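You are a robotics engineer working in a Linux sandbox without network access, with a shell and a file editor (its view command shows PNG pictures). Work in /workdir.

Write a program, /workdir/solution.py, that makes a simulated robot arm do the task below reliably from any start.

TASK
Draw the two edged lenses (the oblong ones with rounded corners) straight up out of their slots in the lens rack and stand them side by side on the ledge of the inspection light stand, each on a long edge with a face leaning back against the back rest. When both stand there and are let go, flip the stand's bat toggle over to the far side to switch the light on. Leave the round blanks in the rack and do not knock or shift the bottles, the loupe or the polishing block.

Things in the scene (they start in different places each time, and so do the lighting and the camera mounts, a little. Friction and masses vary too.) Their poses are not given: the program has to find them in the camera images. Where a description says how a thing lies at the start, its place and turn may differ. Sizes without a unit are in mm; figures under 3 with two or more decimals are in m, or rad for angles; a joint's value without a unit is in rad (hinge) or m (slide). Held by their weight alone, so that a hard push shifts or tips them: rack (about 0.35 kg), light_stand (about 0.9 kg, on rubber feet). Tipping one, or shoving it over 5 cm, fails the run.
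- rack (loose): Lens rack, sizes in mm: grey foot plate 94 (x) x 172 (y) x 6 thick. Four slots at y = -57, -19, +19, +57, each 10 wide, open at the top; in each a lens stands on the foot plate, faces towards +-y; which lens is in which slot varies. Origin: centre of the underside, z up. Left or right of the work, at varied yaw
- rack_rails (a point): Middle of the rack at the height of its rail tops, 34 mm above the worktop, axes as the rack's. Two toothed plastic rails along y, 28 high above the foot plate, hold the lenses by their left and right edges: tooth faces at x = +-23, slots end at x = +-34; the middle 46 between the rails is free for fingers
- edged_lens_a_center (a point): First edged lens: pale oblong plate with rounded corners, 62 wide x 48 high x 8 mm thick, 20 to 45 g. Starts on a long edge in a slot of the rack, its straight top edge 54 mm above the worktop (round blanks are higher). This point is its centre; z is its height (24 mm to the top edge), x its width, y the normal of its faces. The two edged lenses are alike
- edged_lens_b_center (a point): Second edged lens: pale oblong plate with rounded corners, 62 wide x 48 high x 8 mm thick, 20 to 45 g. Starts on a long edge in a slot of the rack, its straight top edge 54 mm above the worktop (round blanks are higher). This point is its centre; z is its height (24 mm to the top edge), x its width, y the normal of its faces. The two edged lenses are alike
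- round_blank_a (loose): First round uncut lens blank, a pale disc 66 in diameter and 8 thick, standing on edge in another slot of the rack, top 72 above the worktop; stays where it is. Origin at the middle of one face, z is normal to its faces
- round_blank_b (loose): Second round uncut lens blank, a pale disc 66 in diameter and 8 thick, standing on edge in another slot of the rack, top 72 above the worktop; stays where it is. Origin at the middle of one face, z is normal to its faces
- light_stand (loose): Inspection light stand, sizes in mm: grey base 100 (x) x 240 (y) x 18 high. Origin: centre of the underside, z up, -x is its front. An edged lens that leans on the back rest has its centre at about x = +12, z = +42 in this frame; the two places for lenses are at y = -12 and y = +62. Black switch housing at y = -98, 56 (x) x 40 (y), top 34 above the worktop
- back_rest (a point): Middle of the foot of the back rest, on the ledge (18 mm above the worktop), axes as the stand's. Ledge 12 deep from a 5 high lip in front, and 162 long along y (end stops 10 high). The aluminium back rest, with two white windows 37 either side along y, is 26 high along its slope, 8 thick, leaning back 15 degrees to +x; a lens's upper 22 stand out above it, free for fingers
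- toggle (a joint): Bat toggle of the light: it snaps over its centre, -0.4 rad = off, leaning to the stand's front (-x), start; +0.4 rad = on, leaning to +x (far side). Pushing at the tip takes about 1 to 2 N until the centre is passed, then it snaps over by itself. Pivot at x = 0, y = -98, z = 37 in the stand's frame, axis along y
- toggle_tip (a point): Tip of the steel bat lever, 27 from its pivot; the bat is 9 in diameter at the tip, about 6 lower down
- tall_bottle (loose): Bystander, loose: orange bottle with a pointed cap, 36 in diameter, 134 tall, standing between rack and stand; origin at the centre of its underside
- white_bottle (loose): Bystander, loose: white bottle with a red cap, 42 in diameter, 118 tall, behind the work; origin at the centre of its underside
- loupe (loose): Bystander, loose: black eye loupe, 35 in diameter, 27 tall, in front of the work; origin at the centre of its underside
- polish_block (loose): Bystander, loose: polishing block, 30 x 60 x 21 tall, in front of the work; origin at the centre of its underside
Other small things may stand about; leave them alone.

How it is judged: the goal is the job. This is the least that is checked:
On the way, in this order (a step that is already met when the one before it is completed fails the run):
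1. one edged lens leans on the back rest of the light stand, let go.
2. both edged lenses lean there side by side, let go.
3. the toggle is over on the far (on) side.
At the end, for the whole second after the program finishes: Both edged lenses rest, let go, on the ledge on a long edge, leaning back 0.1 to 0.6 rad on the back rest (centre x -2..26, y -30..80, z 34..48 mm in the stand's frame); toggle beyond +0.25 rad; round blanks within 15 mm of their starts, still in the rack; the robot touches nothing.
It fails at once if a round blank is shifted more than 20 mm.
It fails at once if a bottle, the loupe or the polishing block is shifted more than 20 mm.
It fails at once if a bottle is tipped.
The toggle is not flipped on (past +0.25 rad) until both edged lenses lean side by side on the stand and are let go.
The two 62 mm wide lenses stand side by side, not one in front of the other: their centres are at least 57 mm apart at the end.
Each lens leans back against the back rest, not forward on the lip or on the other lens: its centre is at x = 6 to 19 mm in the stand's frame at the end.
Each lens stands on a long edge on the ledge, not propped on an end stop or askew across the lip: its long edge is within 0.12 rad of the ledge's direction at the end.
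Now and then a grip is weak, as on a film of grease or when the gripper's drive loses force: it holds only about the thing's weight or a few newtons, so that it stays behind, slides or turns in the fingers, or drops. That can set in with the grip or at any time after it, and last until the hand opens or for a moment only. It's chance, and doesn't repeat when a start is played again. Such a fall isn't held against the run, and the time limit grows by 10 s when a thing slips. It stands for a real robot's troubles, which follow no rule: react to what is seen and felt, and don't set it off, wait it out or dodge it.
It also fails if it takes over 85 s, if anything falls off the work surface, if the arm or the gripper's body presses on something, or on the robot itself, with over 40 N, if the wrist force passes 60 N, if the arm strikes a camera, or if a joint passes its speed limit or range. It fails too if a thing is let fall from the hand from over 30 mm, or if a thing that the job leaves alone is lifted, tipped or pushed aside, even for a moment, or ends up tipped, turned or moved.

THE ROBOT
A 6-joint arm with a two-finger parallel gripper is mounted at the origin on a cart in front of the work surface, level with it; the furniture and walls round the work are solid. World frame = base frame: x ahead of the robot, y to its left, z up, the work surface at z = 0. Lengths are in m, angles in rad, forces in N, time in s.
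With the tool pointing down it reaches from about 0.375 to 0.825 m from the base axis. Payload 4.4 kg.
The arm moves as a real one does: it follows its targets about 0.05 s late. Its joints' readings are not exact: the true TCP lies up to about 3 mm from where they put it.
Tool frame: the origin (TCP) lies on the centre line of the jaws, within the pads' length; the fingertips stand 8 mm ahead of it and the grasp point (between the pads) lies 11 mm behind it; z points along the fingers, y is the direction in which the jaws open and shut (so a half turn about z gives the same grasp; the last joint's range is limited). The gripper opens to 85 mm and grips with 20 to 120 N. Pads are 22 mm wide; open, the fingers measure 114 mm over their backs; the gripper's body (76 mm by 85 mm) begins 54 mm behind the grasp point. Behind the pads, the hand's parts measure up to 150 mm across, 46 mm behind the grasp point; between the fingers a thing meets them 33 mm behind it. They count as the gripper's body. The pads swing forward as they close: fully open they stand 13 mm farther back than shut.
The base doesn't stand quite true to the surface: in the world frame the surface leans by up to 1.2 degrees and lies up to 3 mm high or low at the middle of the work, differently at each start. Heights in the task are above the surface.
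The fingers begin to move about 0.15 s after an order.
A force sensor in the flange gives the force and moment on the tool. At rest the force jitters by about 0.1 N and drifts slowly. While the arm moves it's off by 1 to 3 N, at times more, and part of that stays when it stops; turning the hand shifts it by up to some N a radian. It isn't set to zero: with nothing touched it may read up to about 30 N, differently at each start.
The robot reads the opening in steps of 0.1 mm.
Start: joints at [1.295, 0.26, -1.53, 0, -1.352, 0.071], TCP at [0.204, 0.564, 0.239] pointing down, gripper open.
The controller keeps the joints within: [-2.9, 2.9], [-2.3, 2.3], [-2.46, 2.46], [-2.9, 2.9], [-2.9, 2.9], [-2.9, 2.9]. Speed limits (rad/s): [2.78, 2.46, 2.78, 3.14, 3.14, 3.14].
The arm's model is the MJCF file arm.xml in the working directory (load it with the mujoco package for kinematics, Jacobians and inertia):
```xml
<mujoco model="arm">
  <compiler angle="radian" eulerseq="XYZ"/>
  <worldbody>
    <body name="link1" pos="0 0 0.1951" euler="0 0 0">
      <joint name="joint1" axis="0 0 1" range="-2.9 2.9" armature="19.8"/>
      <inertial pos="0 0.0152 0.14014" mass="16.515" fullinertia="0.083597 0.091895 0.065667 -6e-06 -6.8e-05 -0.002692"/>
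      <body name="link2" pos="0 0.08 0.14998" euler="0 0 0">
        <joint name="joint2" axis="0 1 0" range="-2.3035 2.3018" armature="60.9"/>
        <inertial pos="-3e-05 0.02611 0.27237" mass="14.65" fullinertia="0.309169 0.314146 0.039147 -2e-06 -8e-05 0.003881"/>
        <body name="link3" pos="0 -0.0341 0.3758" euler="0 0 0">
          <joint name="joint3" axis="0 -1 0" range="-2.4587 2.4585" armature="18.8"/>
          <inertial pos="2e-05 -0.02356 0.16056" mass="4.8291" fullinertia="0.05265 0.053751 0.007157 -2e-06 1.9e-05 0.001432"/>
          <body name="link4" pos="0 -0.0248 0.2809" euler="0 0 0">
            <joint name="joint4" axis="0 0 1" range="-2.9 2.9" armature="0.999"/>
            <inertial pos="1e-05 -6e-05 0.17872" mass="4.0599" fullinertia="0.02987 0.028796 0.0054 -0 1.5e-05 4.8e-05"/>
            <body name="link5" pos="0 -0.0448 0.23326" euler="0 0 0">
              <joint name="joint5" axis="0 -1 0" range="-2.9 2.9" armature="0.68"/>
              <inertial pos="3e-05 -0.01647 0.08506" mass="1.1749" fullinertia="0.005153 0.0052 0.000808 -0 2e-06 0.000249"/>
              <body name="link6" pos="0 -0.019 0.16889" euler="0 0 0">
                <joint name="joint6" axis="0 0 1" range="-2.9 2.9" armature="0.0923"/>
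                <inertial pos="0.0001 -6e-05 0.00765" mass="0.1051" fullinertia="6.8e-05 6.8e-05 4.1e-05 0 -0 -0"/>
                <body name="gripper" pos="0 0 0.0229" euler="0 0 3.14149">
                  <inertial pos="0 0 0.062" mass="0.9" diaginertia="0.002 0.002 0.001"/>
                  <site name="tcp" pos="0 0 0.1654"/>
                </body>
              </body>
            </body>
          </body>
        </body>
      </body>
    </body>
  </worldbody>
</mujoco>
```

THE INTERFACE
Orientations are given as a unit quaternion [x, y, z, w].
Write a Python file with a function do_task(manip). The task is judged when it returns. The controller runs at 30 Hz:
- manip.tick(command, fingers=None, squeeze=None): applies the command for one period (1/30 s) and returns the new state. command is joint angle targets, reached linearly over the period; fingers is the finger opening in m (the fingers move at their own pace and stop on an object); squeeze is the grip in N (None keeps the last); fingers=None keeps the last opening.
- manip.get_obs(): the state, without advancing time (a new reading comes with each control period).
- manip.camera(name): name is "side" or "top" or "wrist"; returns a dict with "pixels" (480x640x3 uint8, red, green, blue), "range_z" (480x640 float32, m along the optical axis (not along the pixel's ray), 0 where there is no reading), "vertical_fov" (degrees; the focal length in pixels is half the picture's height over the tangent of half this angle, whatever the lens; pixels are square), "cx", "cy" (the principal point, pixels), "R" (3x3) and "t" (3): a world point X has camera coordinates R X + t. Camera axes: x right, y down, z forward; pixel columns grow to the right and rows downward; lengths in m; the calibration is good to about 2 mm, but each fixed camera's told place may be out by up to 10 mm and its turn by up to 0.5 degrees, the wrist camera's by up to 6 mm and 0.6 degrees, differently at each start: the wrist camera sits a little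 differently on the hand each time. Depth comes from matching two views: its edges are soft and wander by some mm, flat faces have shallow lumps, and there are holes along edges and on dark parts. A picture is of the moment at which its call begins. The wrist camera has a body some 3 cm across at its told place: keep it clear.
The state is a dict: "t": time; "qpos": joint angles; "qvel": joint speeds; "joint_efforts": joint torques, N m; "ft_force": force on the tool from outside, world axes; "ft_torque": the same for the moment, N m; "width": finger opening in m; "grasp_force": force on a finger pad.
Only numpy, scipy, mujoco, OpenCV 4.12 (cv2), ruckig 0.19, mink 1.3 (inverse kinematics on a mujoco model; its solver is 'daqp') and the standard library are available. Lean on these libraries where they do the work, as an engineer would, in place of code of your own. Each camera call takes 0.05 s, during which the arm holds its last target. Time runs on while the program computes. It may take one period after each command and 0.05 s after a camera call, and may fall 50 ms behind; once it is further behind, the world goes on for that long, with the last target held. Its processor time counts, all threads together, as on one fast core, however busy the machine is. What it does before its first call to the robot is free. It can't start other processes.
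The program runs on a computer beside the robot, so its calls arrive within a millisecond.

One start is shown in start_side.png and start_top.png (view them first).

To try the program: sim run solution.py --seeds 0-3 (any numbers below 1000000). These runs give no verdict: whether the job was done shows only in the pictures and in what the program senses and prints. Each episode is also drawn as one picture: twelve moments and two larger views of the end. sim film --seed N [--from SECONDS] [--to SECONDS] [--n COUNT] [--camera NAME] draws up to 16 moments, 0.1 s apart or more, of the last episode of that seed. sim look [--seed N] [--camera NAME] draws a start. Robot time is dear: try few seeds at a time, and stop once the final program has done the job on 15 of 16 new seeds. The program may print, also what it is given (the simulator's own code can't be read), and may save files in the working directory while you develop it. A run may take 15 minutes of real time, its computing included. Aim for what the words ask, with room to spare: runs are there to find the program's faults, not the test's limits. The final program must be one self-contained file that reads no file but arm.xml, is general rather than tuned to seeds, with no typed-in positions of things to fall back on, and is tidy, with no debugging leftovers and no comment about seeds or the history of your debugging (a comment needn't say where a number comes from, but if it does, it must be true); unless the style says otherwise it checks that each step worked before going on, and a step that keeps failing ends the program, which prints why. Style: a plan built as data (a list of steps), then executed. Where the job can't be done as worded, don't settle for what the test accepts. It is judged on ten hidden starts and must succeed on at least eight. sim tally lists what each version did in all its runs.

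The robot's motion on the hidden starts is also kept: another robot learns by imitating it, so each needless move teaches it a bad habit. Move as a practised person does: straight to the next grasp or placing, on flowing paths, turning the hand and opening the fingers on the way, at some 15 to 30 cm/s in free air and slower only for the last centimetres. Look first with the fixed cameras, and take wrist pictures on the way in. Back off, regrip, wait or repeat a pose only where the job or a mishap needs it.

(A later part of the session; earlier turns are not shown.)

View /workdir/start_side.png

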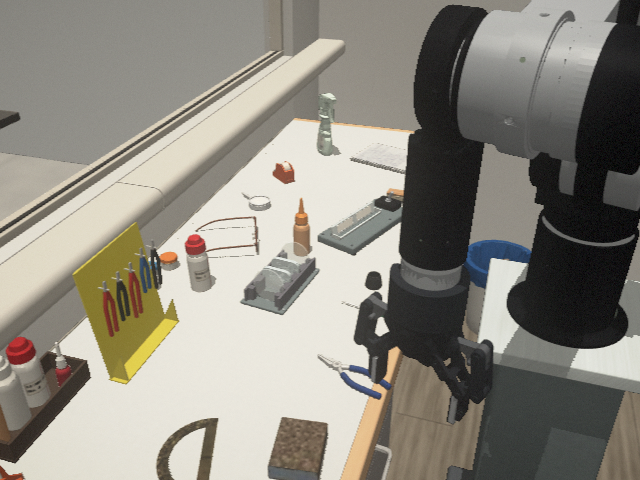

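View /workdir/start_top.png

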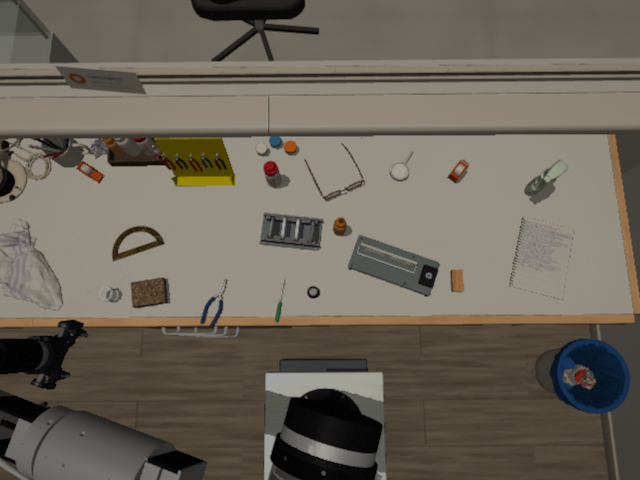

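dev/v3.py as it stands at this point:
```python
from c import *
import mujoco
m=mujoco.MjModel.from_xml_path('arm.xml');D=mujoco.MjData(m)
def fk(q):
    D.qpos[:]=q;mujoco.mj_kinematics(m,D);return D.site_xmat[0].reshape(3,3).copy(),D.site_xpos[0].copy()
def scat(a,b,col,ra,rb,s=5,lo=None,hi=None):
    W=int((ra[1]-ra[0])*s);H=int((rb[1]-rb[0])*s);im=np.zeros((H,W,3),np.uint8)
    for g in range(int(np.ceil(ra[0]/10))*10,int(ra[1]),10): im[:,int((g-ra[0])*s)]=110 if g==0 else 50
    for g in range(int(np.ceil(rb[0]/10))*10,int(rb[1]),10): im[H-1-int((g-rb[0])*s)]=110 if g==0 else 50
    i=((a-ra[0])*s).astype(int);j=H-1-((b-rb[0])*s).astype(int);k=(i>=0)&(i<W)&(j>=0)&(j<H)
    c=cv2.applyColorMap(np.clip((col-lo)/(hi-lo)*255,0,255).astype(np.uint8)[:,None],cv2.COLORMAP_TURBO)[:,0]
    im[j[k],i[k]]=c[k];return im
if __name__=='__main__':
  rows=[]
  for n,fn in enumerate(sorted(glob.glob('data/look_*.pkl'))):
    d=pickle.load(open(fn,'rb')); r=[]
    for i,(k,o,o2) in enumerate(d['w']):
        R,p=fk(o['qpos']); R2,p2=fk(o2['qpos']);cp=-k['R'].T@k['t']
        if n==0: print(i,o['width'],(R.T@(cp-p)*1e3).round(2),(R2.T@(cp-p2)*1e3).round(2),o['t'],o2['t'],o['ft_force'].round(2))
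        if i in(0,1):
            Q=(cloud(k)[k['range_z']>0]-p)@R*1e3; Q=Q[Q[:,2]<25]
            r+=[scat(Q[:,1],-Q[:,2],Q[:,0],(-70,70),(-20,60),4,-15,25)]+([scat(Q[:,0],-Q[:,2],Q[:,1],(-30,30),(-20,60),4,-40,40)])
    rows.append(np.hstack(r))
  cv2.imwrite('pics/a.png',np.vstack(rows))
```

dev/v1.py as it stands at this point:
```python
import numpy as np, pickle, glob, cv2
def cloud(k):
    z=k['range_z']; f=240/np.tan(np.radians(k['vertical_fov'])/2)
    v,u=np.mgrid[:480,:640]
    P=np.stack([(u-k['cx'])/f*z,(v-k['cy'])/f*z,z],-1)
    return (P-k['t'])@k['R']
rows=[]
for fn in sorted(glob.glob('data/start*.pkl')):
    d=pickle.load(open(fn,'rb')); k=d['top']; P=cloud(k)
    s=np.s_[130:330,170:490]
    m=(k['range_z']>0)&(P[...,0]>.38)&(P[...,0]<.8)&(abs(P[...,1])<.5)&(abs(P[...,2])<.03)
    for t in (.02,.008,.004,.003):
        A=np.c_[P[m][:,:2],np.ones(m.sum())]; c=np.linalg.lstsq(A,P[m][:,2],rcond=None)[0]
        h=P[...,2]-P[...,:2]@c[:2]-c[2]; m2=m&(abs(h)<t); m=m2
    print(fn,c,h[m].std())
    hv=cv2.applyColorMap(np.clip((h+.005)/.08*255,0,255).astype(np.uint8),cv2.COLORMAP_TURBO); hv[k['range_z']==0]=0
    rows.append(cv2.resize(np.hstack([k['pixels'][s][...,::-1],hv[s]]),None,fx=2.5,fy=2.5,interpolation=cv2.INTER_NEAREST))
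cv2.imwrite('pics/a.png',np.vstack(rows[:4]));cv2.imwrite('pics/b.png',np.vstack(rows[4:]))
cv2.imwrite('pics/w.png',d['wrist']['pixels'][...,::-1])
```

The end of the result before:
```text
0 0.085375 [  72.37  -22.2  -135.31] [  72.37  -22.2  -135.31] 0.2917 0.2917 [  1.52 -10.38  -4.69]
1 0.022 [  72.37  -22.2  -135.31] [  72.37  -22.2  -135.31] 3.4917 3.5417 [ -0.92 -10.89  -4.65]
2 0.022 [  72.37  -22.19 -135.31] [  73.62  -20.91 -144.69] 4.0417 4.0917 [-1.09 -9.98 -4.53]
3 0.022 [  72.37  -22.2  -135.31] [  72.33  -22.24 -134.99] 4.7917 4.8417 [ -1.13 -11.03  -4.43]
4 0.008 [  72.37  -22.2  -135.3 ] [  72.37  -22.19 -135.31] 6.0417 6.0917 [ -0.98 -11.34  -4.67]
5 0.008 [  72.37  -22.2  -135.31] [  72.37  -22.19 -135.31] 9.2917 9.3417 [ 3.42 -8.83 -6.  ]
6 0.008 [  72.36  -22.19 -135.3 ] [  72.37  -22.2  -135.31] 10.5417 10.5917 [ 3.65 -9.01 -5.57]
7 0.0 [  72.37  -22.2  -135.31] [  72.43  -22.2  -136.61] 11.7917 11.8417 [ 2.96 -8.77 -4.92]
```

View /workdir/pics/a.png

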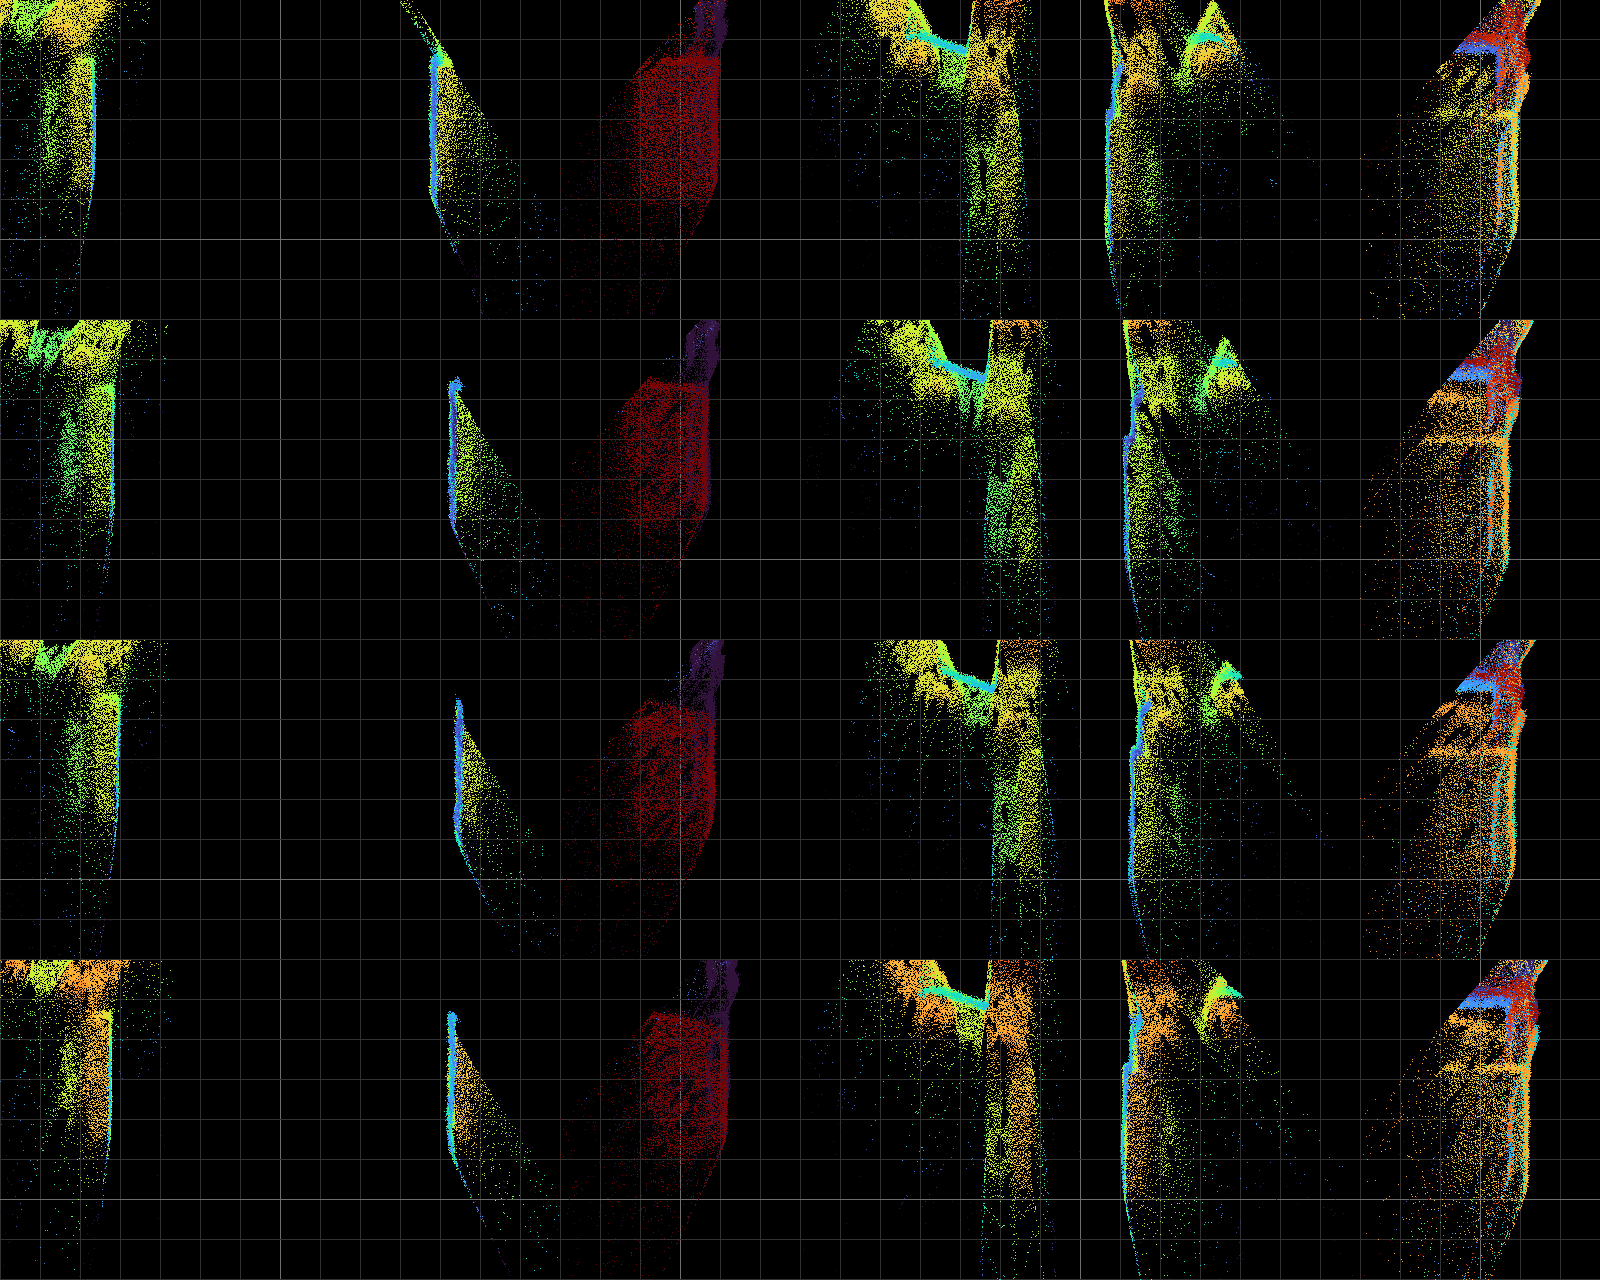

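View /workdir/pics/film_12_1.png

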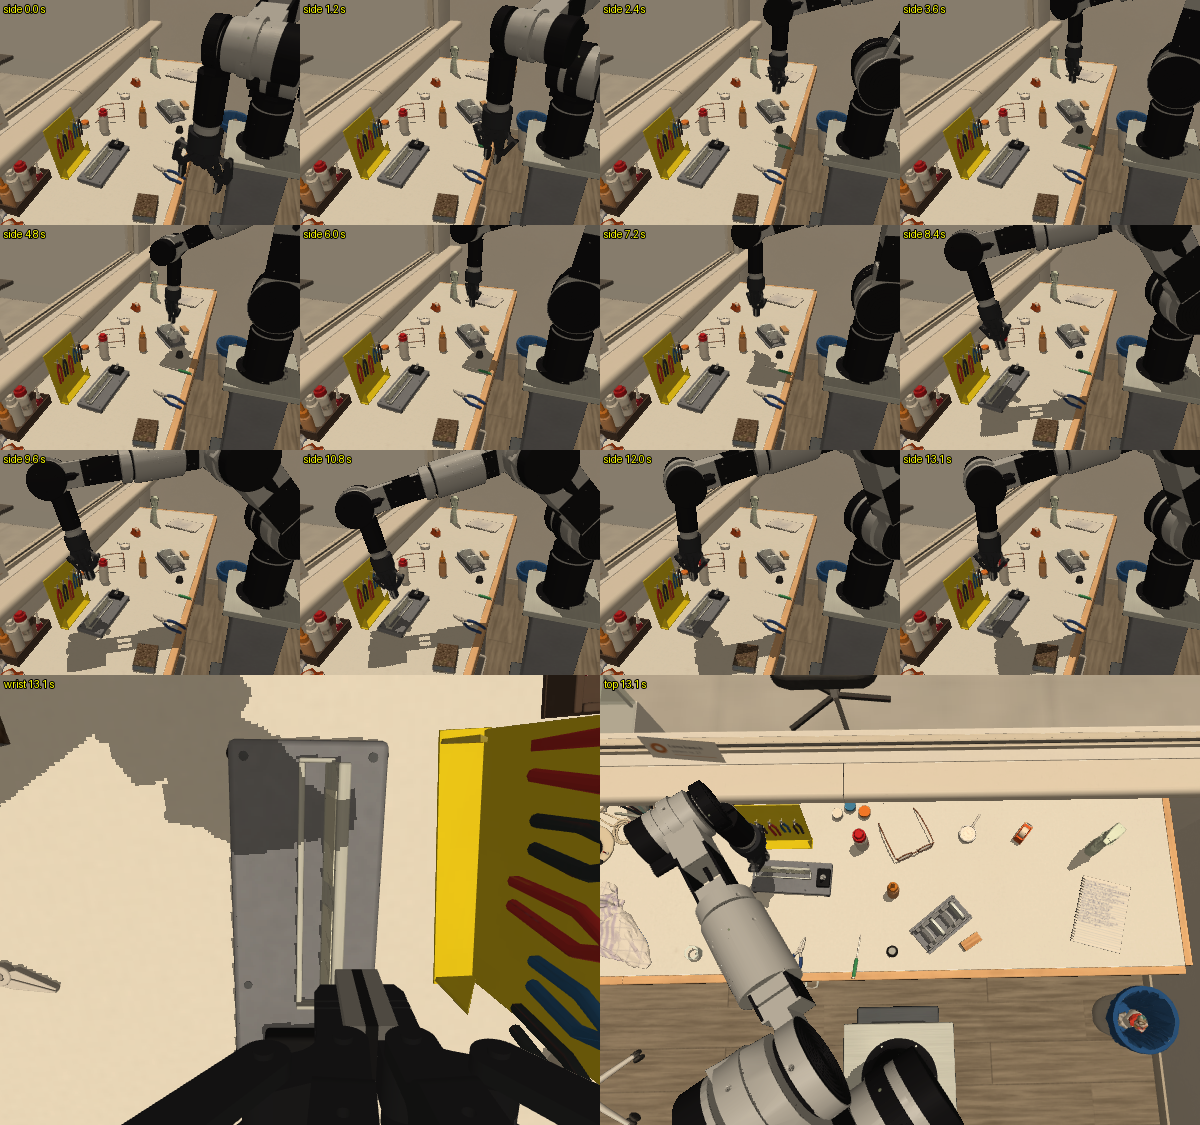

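```bash
cd /workdir; cat > dev/v4.py <<'E'
from v3 import *
rows=[]
def flat(k):
    P=cloud(k)[k['range_z']>0]; c=plane(P); n=np.r_[-c[:2],1];n/=np.linalg.norm(n)
    x=np.cross([0,1,0],n);x/=np.linalg.norm(x);B=np.c_[x,np.cross(n,x),n]
    return (P-[0,0,c[2]])@B*1e3
def frame(Q,guess,lo,hi,hx,hy):
    c,s=np.cos(guess[3]),np.sin(guess[3]);L=np.c_[(Q[:,:2]-np.array(guess[1:3])*1e3)@np.array([[c,-s],[s,c]]),Q[:,2]]
    L=L[(abs(L[:,0])<hx+22)&(abs(L[:,1])<hy+25)&(L[:,2]<80)]
    S=L[(L[:,2]>lo)&(L[:,2]<hi)]
    def w(a):
        p=S[:,:2]@[np.cos(a),np.sin(a)];return np.diff(np.percentile(p,[.5,99.5]))[0]
    a=min(np.arange(-.15,.15,.002),key=w);c,s=np.cos(a),np.sin(a);R=np.array([[c,-s],[s,c]]);L[:,:2]=L[:,:2]@R;S=S[:,:2]@R
    L[:,0]-=np.percentile(S[:,0],[.2,99.8]).mean();L[:,1]-=np.percentile(S[:,1],99.9)-hy
    return L
for fn in sorted(glob.glob('data/look_*.pkl'))[1:4:2]:
    d=pickle.load(open(fn,'rb'))
    L=frame(flat(d['w'][3][0]),d['coarse'][2],28,36,47,86)
    a=np.vstack([scat(L[:,1],L[:,0],L[:,2],(-100,100),(-55,55),4,0,75),scat(L[:,1],L[:,2],L[:,0],(-100,100),(-5,80),4,-50,50)])
    L=frame(flat(d['w'][5][0]),d['coarse'][1],16,20,50,120)
    M=L[(L[:,1]>0)&(L[:,1]<95)]
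    b=np.vstack([scat(L[:,1],L[:,0],L[:,2],(-70,130),(-55,55),4,10,45),scat(M[:,0],M[:,2],M[:,1],(-50,50),(5,47.5),8,0,100)])
    rows.append(np.hstack([a,b]))
cv2.imwrite('pics/a.png',np.vstack(rows))
for i in list(range(88,135,2))+list(range(180,260,5)):
    q,o=d['tr'][i];print(i,round(o['t'],3),((fk(o['qpos'])[1]-fk(q)[1])*1e3).round(2),o['ft_force'].round(2),o['width'],o['grasp_force'])
print([round(o['width']*1e3,1) for q,o in d['tr'][:40]])
E
python dev/v4.py
```

View /workdir/pics/a.png

```text
88 3.267 [0.08 0.21 0.92] [ 5.61 -2.09  0.37] 0.022 0.0
90 3.333 [-0.01  0.25  0.86] [ 5.25 -2.15  0.25] 0.022 0.0
92 3.4 [-0.15  0.31  0.85] [ 5.21 -2.05  0.02] 0.022 0.0
94 3.467 [-0.24  0.33  0.86] [ 4.96 -1.95 -0.01] 0.022 0.0
96 3.583 [-0.35  0.37  0.88] [ 4.95 -1.92  0.01] 0.022 0.0
98 3.65 [-0.39  0.38  1.39] [ 5.19 -2.29  0.33] 0.022 0.0
100 3.717 [-0.53  0.43  2.9 ] [ 5.06 -2.09  0.55] 0.022 0.0
102 3.783 [-0.85  0.54  5.62] [ 4.96 -1.85  0.95] 0.022 0.0
104 3.85 [ 1.48 -0.24  9.35] [ 4.61 -2.1   0.59] 0.022 0.0
106 3.917 [ 4.42 -1.23 12.54] [ 6.48 -1.16  2.04] 0.022 0.0
108 3.983 [ 4.72 -1.32 13.01] [ 5.96 -2.89  1.7 ] 0.022 0.0
110 4.05 [ 3.06 -0.77 10.98] [ 5.09 -2.5   1.32] 0.022 0.0
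112 4.167 [-2.5   1.09  2.51] [ 4.83 -1.19 -0.27] 0.022 0.0
114 4.233 [-0.76  0.51  4.58] [ 6.42 -1.68  0.09] 0.022 0.0
116 4.3 [0.26 0.17 5.1 ] [ 6.05 -2.01  0.88] 0.022 0.0
118 4.367 [0.11 0.21 3.72] [ 5.42 -2.79  0.59] 0.022 0.0
120 4.433 [-0.59  0.45  1.23] [ 4.93 -1.84  0.51] 0.022 0.0
122 4.5 [-1.23  0.66 -1.21] [ 4.89 -1.71 -0.08] 0.022 0.0
124 4.567 [-1.37  0.71 -2.58] [ 5.13 -1.63  0.17] 0.022 0.0
126 4.633 [-1.17  0.64 -2.67] [ 5.13 -1.81  0.31] 0.022 0.0
128 4.7 [-1.16  0.63 -2.66] [ 5.21 -1.6   0.77] 0.022 0.0
130 4.767 [-1.15  0.63 -2.65] [ 5.31 -1.8   0.52] 0.022 0.0
132 4.883 [-1.31  0.25 -2.69] [ 5.1  -1.65  0.65] 0.022 0.0
134 4.95 [-1.39  0.08 -3.33] [ 4.73 -1.61  0.36] 0.022 0.0
180 6.533 [ 1.71 -7.76  0.25] [ 4.65 -2.49  0.7 ] 0.008 0.0
185 6.7 [-0.04 -7.34 -2.09] [ 5.08 -1.13 -0.33] 0.008 0.0
190 6.867 [ 0.42 -9.01  0.36] [ 5.85 -2.27 -0.69] 0.008 0.0
195 7.033 [  1.62 -11.25   1.52] [ 6.09 -3.05 -0.11] 0.008 0.0
200 7.2 [  1.06 -13.14   0.99] [ 5.46 -2.4  -0.31] 0.008 0.0
205 7.367 [  0.84 -14.59   1.33] [ 6.1  -1.59  0.47] 0.008 0.0
210 7.533 [  0.1  -15.25   1.65] [ 8.62 -2.13 -0.11] 0.008 0.0
215 7.7 [ -4.38 -15.46   1.46] [ 4.88 -2.14 -0.41] 0.008 0.0
220 7.867 [ -4.14 -14.77   2.57] [ 4.59 -2.49  1.52] 0.008 0.0
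225 8.033 [ -4.28 -13.35   1.82] [ 4.84 -1.33  0.18] 0.008 0.0
230 8.2 [ -4.55 -11.3    1.17] [ 3.45 -1.19 -0.28] 0.008 0.0
235 8.367 [-4.48 -8.67  0.9 ] [ 4.67 -0.74  1.18] 0.008 0.0
240 8.533 [-4.39 -5.82  0.54] [ 5.13 -0.54 -0.14] 0.008 0.0
245 8.7 [-2.   -3.02  0.82] [4.94 0.31 0.24] 0.008 0.0
250 8.867 [-0.29 -1.23 -0.35] [ 4.38 -0.17 -0.47] 0.008 0.0
255 9.033 [-0.34 -0.53 -0.52] [ 5.19  0.35 -0.38] 0.008 0.0
[85.4, 85.4, 85.4, 85.4, 84.0, 79.9, 75.5, 70.9, 66.2, 61.5, 56.6, 51.6, 46.5, 41.4, 36.1, 30.9, 25.6, 22.4, 22.0, 22.0, 22.0, 22.0, 22.0, 22.0, 22.0, 22.0, 22.0, 22.0, 22.0, 22.0, 22.0, 22.0, 22.0, 22.0, 22.0, 22.0, 22.0, 22.0, 22.0, 22.0]
```

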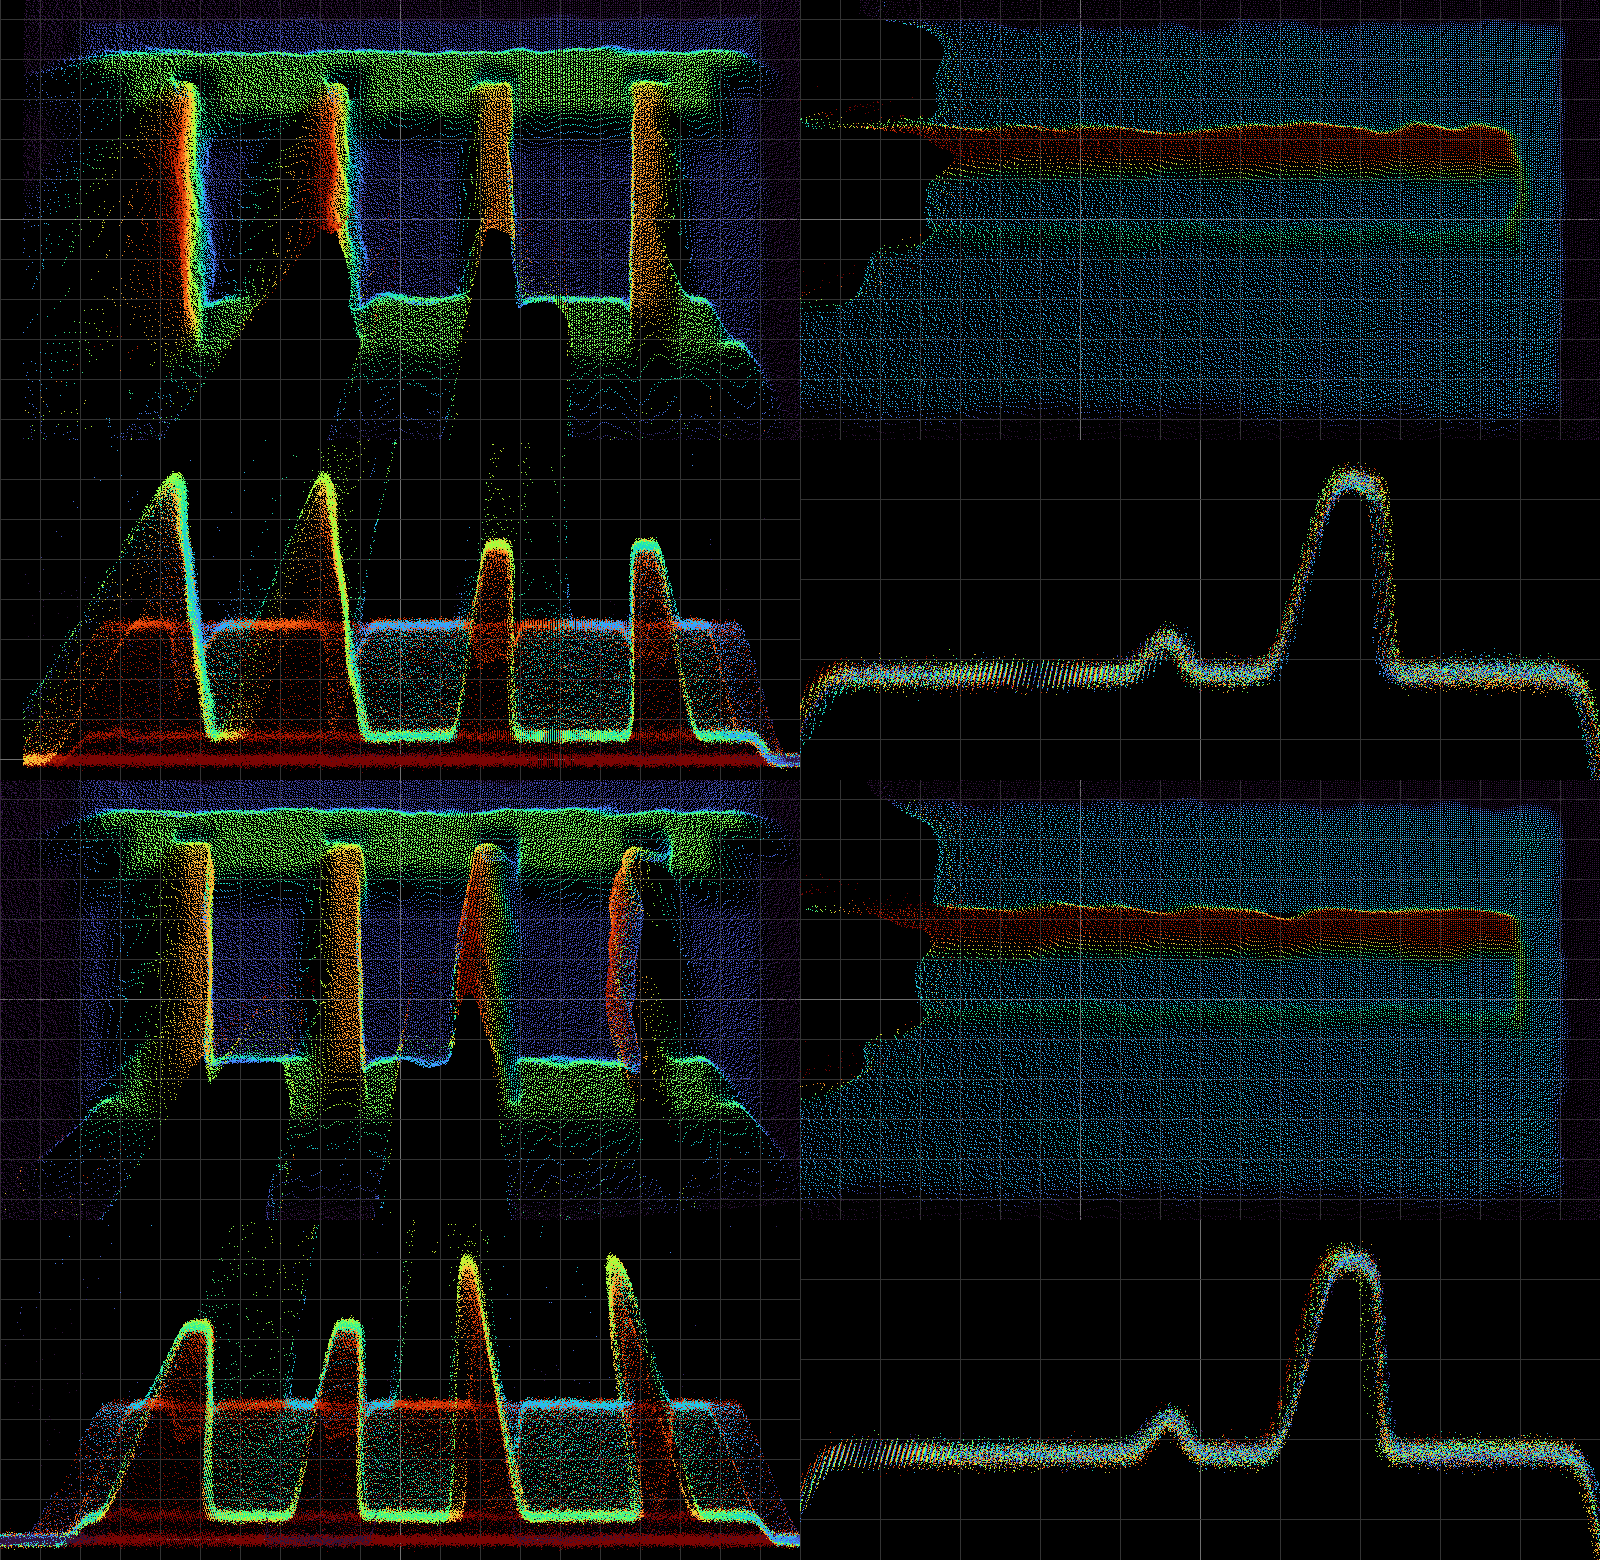

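```bash
cd /workdir; cat > dev/v5.py <<'E'
from v3 import *
def plot(series,W=1600,H=220):
    ims=[]
    for name,Y in series:
        Y=np.array(Y).reshape(len(Y),-1);im=np.full((H,W,3),255,np.uint8);lo,hi=Y.min(),Y.max();hi+=1e-9
        y0=int(H-5-(0-lo)/(hi-lo)*(H-10));cv2.line(im,(0,y0),(W,y0),(200,200,200))
        for j in range(Y.shape[1]):
            cv2.polylines(im,[np.c_[np.linspace(0,W-1,len(Y)),H-5-(Y[:,j]-lo)/(hi-lo)*(H-10)].astype(np.int32)],False,[(0,0,255),(0,160,0),(255,0,0),(0,0,0)][j%4])
        cv2.putText(im,f'{name} [{lo:.2f},{hi:.2f}]',(5,15),0,.5,(0,0,0));im[-1]=0;ims.append(im)
    return np.vstack(ims)
if __name__=='__main__':
  for fn in sorted(glob.glob('data/look_*.pkl')):
    d=pickle.load(open(fn,'rb'));qc=np.array([q for q,o in d['tr']]);g=lambda k:np.array([o[k] for q,o in d['tr']])
    q,v,tau,t=g('qpos'),g('qvel'),g('joint_efforts'),g('t');G=[]
    for a in q: D.qpos[:]=a;D.qvel[:]=0;mujoco.mj_forward(m,D);G.append(D.qfrc_bias.copy())
    G=np.array(G);vc=np.r_[np.zeros((1,6)),np.diff(qc,axis=0)*30];ac=np.gradient(vc,axis=0)*30
    for j in range(6):
        A=np.c_[v[:,j],np.tanh(v[:,j]/.005),ac[:,j],np.ones(len(q))];e=qc[:,j]-q[:,j];c=np.linalg.lstsq(A,e,rcond=None)[0]
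        B=np.c_[e,v[:,j],vc[:,j],np.ones(len(q))];c2=np.linalg.lstsq(B,(tau-G)[:,j],rcond=None)[0]
        print(j,(c*1e3).round(2),round((A@c-e).std()*1e3,2),'|',c2.round(1),round((B@c2-(tau-G)[:,j]).std(),2))
  cv2.imwrite('pics/a.png',plot([(f'j{j} e-.05v mrad, v*10, tau/5',np.c_[(qc-q-.05*v)[:,j]*1e3,v[:,j]*10,(tau-G)[:,j]/5]) for j in range(6)]))
  k=d['w'][1][0];cv2.imwrite('pics/b.png',cv2.resize(np.clip(k['pixels'][270:,180:600,::-1].astype(float)*2.5,0,255).astype(np.uint8),None,fx=3.5,fy=3.5,interpolation=cv2.INTER_CUBIC))
E
python dev/v5.py
```

View /workdir/pics/a.png

View /workdir/pics/b.png

```text
0 [48.12 -0.51  4.02 -0.49] 1.2 | [-841.7 -624.2  716.4    2. ] 13.62
1 [48.82  0.53  8.77  1.47] 4.89 | [ 3.7831e+03 -5.8570e+02  5.4470e+02 -2.1000e+00] 27.41
2 [44.22  3.64  5.31  1.08] 3.88 | [ 2.334e+03 -1.238e+02  9.120e+01 -1.500e+00] 15.6
3 [65.71  0.36  2.73 -0.26] 0.83 | [1393.5   34.6  -80.9    1.7] 2.87
4 [46.58  0.55  1.71 -0.12] 1.85 | [699.8  10.4 -14.4   1. ] 4.06
5 [45.64  1.45  0.75  0.16] 0.86 | [248.1  -2.5  -8.4  -0.4] 0.37
0 [4.636e+01 1.030e+00 3.870e+00 4.000e-02] 1.1 | [4840.  -167.3  -21.2   -7.6] 11.41
1 [51.79  1.25  8.97  1.08] 4.2 | [ 3.7908e+03 -5.4870e+02  5.5910e+02  1.7000e+00] 24.77
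2 [43.8   4.5   7.05  1.27] 3.45 | [2466.7  -35.2   29.6   -2.6] 14.39
3 [60.7   2.62  1.75  0.24] 0.93 | [ 1.5415e+03 -1.6700e+01 -5.4100e+01 -1.5000e+00] 1.73
4 [45.11  1.41  2.21  0.09] 2.23 | [580.8  15.  -12.1   1.6] 3.88
5 [ 4.605e+01  5.400e-01  6.800e-01 -2.000e-02] 0.79 | [176.3  -4.7  -2.5   0.2] 0.48
0 [45.7   1.23  3.88  0.21] 1.14 | [2393.6 -353.9  267.3  -15.9] 6.02
1 [51.52  0.92  9.34  1.21] 4.3 | [ 3.4733e+03 -5.4650e+02  5.6530e+02  1.5000e+00] 25.32
2 [45.8   3.8   6.85  1.27] 3.72 | [2349.9  -43.    33.4   -3.1] 15.29
3 [62.09  2.22  2.11  0.52] 1.1 | [ 1.7235e+03 -1.4800e+01 -7.2700e+01 -1.7000e+00] 2.12
4 [46.62  0.81  2.08  0.19] 2.17 | [554.8  13.2  -9.3   1.5] 4.1
5 [46.06  0.51  0.68 -0.35] 0.69 | [ 3.673e+02 -8.600e+00 -7.600e+00  3.000e-01] 0.41
0 [48.17 -0.57  3.92 -0.26] 1.12 | [-944.  -629.7  723.2    2.7] 15.2
1 [65.24 -0.17  9.74  3.29] 4.23 | [2825.7 -619.5  609.3   -7.9] 30.91
2 [59.67  2.87  6.46  3.1 ] 4.05 | [2030.6  -80.1   48.1   -7.9] 17.13
3 [61.73 -0.07  2.63 -0.29] 0.91 | [747.2  29.4 -35.5   1.7] 3.04
4 [43.82  2.03  3.72 -0.29] 1.96 | [760.4  28.8 -31.5   0. ] 4.04
5 [49.58  0.31  0.96  0.11] 1.09 | [89.6  2.3 -3.9  0.1] 0.53
```

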